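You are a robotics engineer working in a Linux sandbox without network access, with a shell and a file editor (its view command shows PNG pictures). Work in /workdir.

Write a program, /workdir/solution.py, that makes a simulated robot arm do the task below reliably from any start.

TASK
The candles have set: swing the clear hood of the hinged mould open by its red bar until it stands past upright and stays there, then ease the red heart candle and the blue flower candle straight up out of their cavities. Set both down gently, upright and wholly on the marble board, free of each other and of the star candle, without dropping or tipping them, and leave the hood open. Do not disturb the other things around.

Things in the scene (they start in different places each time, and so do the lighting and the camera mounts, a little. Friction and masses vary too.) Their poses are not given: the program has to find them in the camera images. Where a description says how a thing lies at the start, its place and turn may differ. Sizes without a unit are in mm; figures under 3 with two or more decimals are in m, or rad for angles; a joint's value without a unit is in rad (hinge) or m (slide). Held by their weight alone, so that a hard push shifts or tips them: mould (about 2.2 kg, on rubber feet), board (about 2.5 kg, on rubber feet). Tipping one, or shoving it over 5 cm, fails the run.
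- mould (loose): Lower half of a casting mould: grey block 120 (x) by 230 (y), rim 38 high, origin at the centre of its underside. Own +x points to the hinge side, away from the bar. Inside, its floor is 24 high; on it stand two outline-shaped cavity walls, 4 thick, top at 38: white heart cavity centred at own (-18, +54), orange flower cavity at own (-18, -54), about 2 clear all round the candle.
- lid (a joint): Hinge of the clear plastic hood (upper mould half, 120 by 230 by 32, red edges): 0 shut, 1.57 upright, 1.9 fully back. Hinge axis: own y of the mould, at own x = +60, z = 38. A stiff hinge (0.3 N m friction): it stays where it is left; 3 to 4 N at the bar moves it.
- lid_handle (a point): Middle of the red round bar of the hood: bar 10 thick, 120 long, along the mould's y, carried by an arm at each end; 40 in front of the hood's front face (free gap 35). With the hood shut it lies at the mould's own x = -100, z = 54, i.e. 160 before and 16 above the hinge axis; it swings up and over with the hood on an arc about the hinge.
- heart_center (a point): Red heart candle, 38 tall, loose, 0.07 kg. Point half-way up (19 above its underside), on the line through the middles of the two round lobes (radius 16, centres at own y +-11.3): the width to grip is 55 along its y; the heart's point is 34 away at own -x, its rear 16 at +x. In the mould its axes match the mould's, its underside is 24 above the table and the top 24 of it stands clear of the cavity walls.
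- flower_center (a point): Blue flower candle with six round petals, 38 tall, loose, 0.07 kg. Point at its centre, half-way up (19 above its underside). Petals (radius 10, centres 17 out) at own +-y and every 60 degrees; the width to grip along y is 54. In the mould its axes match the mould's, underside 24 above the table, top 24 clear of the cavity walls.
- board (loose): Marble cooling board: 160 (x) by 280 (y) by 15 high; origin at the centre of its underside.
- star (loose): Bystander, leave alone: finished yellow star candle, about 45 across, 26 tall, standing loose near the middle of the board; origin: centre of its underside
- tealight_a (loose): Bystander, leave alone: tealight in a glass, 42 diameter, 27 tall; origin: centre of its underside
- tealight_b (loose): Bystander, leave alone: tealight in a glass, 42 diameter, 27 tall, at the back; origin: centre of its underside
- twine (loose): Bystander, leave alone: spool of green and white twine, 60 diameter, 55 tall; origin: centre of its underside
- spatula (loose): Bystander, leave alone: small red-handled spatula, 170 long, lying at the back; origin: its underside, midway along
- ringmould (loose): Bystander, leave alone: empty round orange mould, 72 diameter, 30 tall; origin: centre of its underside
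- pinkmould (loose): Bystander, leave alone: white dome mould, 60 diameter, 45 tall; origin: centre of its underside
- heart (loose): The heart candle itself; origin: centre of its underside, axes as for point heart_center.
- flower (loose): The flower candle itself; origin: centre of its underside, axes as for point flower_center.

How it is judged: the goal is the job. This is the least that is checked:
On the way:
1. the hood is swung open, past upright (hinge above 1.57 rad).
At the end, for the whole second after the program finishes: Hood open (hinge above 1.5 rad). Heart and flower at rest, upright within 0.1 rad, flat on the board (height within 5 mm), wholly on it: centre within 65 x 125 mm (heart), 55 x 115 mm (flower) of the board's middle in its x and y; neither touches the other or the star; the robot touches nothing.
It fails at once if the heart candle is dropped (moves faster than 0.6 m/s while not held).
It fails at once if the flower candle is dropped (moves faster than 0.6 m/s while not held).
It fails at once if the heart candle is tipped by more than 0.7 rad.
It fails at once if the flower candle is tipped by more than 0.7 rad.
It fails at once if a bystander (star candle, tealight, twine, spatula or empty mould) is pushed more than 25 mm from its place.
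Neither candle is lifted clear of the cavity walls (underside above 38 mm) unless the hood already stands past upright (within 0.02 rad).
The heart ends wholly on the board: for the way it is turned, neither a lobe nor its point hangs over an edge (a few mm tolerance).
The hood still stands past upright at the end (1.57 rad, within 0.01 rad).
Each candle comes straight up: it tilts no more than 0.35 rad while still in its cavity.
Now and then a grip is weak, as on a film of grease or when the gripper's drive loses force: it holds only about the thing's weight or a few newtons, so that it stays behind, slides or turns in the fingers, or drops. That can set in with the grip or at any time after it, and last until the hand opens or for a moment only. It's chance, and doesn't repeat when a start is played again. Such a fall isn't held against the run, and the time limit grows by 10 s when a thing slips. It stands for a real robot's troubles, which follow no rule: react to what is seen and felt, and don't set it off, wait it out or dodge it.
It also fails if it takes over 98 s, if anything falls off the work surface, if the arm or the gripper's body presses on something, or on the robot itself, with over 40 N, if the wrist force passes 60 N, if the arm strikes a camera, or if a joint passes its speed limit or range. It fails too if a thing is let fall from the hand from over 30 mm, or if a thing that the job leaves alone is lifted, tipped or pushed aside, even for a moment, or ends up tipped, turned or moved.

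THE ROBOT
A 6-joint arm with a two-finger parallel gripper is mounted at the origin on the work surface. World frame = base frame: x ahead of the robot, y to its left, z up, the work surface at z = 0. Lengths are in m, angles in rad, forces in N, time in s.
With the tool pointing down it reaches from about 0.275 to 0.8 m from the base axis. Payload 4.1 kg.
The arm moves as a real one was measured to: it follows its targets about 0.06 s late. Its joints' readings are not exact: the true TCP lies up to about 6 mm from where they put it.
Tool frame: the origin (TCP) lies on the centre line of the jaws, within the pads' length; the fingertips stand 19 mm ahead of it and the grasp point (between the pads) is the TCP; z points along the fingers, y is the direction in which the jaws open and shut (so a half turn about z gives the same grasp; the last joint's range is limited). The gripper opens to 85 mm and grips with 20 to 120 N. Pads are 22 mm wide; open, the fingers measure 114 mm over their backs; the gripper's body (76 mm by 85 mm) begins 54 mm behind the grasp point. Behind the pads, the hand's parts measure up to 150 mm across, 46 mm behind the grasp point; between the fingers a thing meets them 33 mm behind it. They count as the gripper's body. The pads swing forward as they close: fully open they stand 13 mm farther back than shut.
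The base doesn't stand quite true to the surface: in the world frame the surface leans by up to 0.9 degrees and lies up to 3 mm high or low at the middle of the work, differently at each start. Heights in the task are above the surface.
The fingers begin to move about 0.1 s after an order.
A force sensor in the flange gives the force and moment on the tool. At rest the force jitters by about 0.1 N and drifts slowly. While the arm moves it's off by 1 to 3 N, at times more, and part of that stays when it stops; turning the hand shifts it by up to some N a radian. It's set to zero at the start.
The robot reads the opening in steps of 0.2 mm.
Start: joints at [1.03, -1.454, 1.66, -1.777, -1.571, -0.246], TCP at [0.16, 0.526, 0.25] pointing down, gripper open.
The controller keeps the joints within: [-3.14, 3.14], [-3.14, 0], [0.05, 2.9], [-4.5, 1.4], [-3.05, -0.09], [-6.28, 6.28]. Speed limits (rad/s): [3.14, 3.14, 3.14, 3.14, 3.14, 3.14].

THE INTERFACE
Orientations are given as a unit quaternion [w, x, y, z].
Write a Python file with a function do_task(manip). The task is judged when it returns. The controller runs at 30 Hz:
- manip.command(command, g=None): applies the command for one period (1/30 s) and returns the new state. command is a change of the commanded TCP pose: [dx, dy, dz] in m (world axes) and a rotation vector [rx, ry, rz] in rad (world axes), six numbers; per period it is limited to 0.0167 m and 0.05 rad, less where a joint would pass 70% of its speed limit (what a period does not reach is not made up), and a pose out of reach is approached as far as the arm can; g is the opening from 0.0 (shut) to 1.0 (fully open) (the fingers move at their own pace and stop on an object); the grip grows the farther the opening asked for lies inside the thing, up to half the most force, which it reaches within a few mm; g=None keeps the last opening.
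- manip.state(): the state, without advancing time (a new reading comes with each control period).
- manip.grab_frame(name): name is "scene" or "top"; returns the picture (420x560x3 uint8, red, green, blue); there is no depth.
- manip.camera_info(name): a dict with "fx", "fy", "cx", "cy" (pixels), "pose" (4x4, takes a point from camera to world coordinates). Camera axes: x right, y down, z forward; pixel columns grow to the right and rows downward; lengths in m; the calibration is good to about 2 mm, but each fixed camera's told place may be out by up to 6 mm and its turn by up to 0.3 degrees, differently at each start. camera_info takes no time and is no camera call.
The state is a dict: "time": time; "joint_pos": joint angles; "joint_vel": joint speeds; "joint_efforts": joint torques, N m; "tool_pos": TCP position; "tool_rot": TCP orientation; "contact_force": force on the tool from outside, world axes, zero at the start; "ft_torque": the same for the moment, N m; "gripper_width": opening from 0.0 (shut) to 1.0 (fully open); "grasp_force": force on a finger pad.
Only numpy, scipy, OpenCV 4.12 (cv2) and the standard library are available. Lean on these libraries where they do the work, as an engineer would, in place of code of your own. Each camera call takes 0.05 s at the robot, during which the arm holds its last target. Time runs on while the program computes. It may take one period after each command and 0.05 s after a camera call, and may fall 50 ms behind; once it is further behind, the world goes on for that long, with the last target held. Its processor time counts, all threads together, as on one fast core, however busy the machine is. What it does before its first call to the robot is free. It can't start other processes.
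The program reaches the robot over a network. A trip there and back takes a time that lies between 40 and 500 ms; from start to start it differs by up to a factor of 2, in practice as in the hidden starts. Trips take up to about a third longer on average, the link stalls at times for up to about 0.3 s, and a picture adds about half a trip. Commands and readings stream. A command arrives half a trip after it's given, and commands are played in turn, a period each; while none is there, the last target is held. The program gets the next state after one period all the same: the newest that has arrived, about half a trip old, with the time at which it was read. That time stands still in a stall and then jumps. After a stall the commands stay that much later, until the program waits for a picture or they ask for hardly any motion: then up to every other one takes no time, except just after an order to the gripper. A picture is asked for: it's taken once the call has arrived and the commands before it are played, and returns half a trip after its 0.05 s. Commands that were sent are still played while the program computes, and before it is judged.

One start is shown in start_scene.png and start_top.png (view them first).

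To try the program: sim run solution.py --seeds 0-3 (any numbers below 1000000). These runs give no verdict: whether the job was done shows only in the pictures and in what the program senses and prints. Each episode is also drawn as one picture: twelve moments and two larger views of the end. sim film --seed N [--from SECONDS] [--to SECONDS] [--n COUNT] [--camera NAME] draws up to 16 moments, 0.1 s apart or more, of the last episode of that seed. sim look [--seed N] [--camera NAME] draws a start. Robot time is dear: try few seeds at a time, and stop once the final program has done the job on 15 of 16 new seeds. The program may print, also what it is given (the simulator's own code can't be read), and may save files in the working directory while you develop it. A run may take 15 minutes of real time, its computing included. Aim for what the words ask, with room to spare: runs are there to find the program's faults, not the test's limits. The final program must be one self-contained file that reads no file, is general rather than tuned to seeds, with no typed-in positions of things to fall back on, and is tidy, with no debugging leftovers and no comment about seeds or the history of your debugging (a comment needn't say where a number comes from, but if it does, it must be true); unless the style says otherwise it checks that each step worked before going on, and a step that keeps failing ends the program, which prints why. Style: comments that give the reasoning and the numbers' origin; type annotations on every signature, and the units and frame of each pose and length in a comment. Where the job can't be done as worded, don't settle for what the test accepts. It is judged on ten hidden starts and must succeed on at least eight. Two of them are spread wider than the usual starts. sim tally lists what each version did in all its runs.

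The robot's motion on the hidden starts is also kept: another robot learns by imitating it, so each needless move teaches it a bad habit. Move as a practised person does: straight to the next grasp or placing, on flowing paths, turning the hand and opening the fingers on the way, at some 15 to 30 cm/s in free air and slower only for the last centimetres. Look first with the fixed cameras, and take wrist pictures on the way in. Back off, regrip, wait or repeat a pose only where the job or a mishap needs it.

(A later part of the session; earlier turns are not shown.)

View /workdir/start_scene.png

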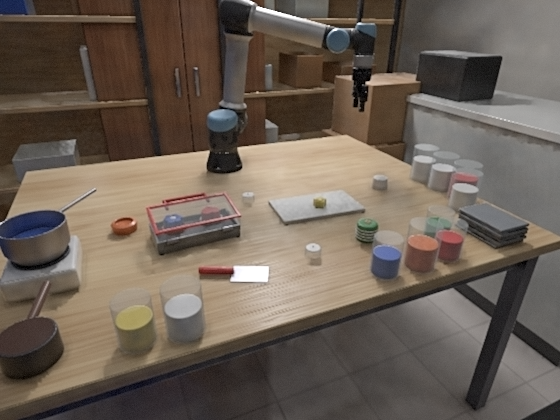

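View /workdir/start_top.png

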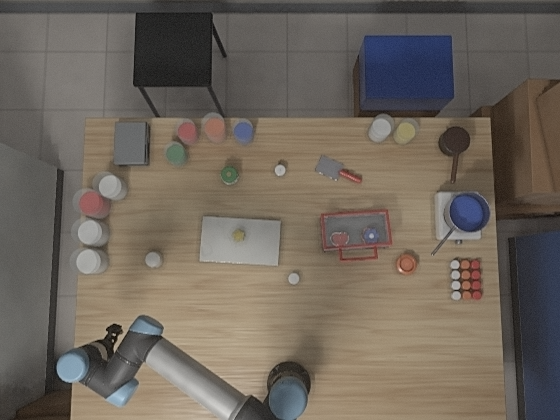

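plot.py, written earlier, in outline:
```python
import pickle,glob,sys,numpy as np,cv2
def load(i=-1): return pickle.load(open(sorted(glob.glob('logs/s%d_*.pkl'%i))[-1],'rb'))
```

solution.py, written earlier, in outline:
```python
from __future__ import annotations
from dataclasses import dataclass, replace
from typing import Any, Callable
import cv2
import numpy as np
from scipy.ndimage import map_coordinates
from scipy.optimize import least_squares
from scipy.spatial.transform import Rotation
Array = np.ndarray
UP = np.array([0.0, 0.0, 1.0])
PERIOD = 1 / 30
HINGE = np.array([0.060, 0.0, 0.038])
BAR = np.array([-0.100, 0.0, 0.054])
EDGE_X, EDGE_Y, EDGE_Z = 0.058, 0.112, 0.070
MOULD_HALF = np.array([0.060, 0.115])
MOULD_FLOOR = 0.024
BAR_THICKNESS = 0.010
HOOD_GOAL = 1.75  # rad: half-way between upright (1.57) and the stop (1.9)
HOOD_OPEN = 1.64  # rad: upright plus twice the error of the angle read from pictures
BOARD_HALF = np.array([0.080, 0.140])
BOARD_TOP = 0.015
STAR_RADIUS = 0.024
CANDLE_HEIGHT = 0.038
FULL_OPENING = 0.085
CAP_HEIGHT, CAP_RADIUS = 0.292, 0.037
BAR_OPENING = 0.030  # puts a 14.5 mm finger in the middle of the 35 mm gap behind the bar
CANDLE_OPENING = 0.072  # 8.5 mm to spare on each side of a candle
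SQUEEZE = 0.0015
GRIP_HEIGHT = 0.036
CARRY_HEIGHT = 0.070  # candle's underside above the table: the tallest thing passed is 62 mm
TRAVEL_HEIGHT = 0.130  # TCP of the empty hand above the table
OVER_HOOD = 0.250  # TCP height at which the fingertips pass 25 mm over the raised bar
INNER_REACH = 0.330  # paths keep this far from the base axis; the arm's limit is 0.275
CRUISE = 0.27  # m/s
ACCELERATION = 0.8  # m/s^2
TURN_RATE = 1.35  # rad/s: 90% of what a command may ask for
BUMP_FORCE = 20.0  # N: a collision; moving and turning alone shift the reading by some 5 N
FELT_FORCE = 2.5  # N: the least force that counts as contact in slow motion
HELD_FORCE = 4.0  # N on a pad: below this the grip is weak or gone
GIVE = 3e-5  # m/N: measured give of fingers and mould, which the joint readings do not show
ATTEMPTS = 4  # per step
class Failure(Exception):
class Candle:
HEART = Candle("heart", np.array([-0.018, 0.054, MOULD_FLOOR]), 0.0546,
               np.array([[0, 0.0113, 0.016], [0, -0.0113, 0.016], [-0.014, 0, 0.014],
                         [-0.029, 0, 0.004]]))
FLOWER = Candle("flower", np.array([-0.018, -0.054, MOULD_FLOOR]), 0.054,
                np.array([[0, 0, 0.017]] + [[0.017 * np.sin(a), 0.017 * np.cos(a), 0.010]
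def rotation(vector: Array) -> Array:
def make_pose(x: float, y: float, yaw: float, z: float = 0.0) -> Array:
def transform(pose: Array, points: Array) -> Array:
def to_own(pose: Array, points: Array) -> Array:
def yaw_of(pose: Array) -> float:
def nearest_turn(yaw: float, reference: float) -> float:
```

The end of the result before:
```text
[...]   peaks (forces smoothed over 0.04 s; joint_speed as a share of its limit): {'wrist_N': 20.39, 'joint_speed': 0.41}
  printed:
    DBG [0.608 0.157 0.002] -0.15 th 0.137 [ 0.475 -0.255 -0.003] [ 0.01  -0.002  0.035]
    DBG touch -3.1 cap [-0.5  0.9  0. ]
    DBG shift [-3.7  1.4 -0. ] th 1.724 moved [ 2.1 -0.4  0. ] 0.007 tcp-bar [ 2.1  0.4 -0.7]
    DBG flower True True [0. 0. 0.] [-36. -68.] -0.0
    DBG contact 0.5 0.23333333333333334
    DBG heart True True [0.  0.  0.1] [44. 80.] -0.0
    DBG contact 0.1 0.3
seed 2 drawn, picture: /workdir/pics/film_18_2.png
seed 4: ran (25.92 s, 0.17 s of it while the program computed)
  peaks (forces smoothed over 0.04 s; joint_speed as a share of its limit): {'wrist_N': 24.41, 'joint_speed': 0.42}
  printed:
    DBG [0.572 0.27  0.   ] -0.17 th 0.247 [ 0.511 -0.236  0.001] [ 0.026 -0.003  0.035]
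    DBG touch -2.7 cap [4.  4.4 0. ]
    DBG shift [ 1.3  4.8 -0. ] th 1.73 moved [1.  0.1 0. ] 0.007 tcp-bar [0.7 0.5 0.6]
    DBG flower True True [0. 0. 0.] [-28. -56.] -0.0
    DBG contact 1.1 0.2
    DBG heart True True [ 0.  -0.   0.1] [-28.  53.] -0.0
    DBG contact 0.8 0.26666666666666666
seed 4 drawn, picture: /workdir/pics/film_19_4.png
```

```bash
cd /workdir; cat > t3.py <<'E'
from solution import *
from plot import load
import sys
np.set_printoptions(precision=1,suppress=True,linewidth=200)
class M:
    def __init__(s,d): s.d=d
    def camera_info(s,n): return s.d[n+'_info']
for sd in map(int,sys.argv[1:]):
    rows,pics=load(sd); d={p[0]+'_info':p[3] for p in pics}; cams=[Camera.told(M(d),n) for n in('top','scene')]
    L=survey(cams,[pics[0][2],pics[1][2]]); R=L.mould[:3,:3]
    rs=[r[2] for r in rows[pics[2][1]:pics[3][1]]]; i0=next(i for i,s in enumerate(rs) if s['grasp_force']>15); j=next(i for i,s in enumerate(rs) if s['grasp_force']>.3)
    F0=rs[j-3]['contact_force']
    print(sd,'first touch width',rs[j]['gripper_width']*85,'F',(rs[j+1]['contact_force']-F0)@R,'yield',(rs[i0+6]['tool_pos']-rs[j-1]['tool_pos'])@R*1000)
    p0=rs[i0+3]['tool_pos']; b0=swing(BAR,L.hood_angle)-HINGE; T=[]
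    for s in rs[i0::5]:
        q=(s['tool_pos']-p0)@R+b0; a=np.arctan2(q[2],-q[0]); F=(s['contact_force']-F0)@R; u=np.array([-np.cos(a),0,np.sin(a)])
        T.append([a*10-1,(np.hypot(q[0],q[2])-.1608)*1000,F@u,F@[np.sin(a),0,np.cos(a)],F[1]])
    print(np.array(T).T)
E
python3 t3.py 0 1 2 4 6
```

View /workdir/pics/film_16_0.png

```text
0 first touch width 11.35655737704918 F [-6.5 -0.2  1.6] yield [-0.7  0.  -0.1]
[[ 0.6  0.6  0.7  1.1  2.   3.   4.7  6.1  7.8  9.6 11.4 12.9 14.2 15.6 16.4 17. ]
 [-0.   0.1  0.2  0.4  0.7  1.   1.7  2.3  2.7  3.5  4.4  4.9  5.2  5.3  5.4  5.6]
 [ 5.7 -1.2 -2.3 -0.6  4.7  7.1  8.1  9.5 14.6 21.8 13.2  7.8  7.6  7.9  4.1  4.4]
 [ 0.6 -3.2 -3.7 -4.7 -4.8 -4.6 -5.1 -5.1 -4.8 -4.7 -3.8 -2.2 -3.6 -3.5 -3.1 -2.3]
 [-0.4  0.7  1.   0.6  0.3 -0.4 -1.3  0.1 -0.3 -0.2  1.3  3.8  0.3 -0.   1.2  1.7]]
1 first touch width 13.627868852459018 F [-9.8  1.1  2.6] yield [-1.  -0.   0.1]
[[ 0.8  0.8  1.   1.7  2.7  4.   5.5  7.1  8.9 10.6 12.2 13.8 15.2 16.2 16.9]
 [-0.2  0.  -0.   0.1  0.2  0.6  1.1  1.7  2.5  3.5  4.   3.9  3.9  3.8  3.8]
 [ 7.2 -2.1 -0.9 -0.9  4.3  7.6  9.4 10.6 16.7  7.3  5.6  0.7  3.5  4.   2.9]
 [-0.6 -3.4 -4.7 -5.1 -5.4 -5.1 -4.9 -5.3 -5.  -3.3 -4.  -2.7 -3.6 -3.6 -2.7]
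 [ 0.1 -2.4 -2.3 -1.1  0.8  3.1  2.3  4.1  5.2  4.5  1.7  2.1  1.3  2.4  0.8]]
2 first touch width 14.276814988290397 F [-10.9  -0.4   3.5] yield [-1.   0.1  0.5]
[[ 1.4  1.4  1.4  1.8  2.5  3.6  5.1  6.6  8.3 10.  11.7 13.4 14.7 16.  16.8]
 [-0.2  0.   0.   0.1  0.2  0.4  0.4  1.1  1.2  2.1  2.3  2.5  2.4  2.3  2.1]
 [ 2.8 -3.5 -3.2 -3.8  1.7  8.8  9.4  9.8 14.8 14.3 13.2  4.7  4.2 -0.7  2.9]
 [-2.  -3.1 -3.1 -6.3 -5.3 -5.1 -5.7 -5.  -4.6 -4.2 -4.3 -4.1 -3.1 -2.9 -2.2]
 [ 1.3  1.9  1.7  1.8  0.6  0.2  0.3  0.1  0.9  0.5  1.9  4.2  3.8  0.9  1.1]]
4 first touch width 14.439051522248244 F [-1.9 -0.3  0.7] yield [-1.2  0.2 -0.3]
[[ 2.5  2.5  2.5  2.5  2.5  2.6  3.2  4.   5.3  6.8  8.4 10.2 11.7 13.3 14.7 15.9]
 [-0.   0.   0.1  0.5  0.5  0.5  0.5  0.7  1.   1.5  2.3  3.3  3.4  3.8  3.4  3.3]
 [14.5 15.  12.1 -4.  -4.1 -2.8 -2.4  4.5 13.  20.4 23.6 17.1 13.5  6.7  4.   3.3]
 [-0.   0.4 -0.1 -2.7 -2.7 -4.  -4.9 -5.  -5.1 -3.1 -4.7 -3.  -4.5 -4.  -2.2 -2.8]
 [-1.3 -1.7 -1.1  2.1  2.5  2.2  0.8  0.6 -1.3 -2.9 -2.6  0.8  3.8  5.2  1.5  1.3]]
6 first touch width 16.872599531615926 F [-10.4  -0.2   2.2] yield [-1.7  0.1  0.8]
[[ 0.4  0.4  0.8  1.5  2.6  4.   5.6  7.2  9.  10.8 12.3 13.9 15.2 16.2 16.9]
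 [-0.1  0.1  0.1  0.2  0.3  0.7  1.4  2.1  3.2  4.4  4.9  5.1  5.   4.8  4.9]
 [ 2.  -2.1 -3.3 -1.8  2.3  9.2 13.5 17.4 18.6 16.6  9.8  4.7  6.1  1.1  2.8]
 [-2.7 -3.2 -4.7 -5.6 -4.2 -4.2 -4.5 -4.5 -5.2 -3.6 -3.9 -3.1 -3.3 -3.2 -2.9]
 [ 1.2  2.   1.9  1.7  2.   0.4 -1.2 -0.8 -1.4 -0.2  2.1  1.5  0.8  1.5  1.1]]
```

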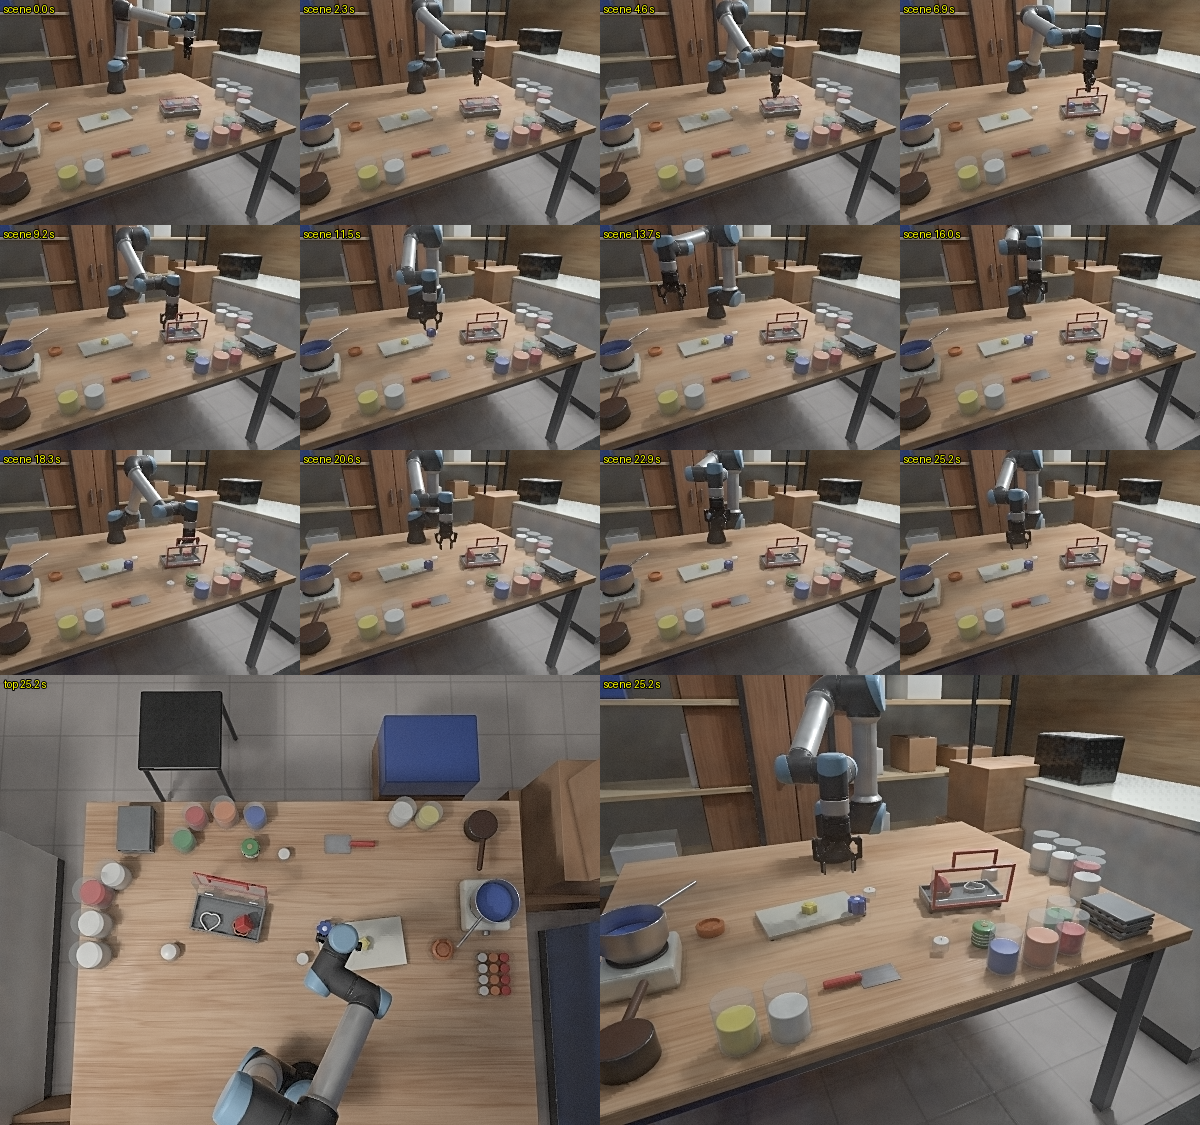

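```bash
cd /workdir; python3 - <<'E'
from plot import *
rows,pics=load(0); print([(p[0],p[4]['time']) for p in pics])
out=[]
for k in (5,7):
    t=pics[k][2][130:310,100:400]; s=pics[k+1][2][130:310,130:430]
    def tint(im,w): f=im.astype(np.float32); return f@np.float32(w)/(f.sum(2)+12)
    for im in (t,s):
        g=lambda a:np.repeat(np.clip(a*255,0,255).astype(np.uint8)[...,None],3,2)
        out.append(np.hstack([im,g(tint(im,(2,-3,1))),g(tint(im,(-1,-1,2)))]))
        print(np.sort(tint(im,(2,-3,1)).ravel())[-60],np.sort(tint(im,(-1,-1,2)).ravel())[-60])
cv2.imwrite('z.png',cv2.resize(np.vstack(out),None,fx=1.8,fy=1.8,interpolation=cv2.INTER_CUBIC)[...,::-1])
E
```

View /workdir/z.png

```text
[('top', 0.1417), ('scene', 0.3667), ('top', 2.7667), ('top', 6.875), ('scene', 7.0833), ('top', 14.0833), ('scene', 14.3167), ('top', 22.4), ('scene', 22.5917), ('top', 23.6333), ('scene', 23.8083)]
0.47345132 0.2825279
0.425 0.21100917
0.56593406 0.24545455
0.424 0.2025862
```

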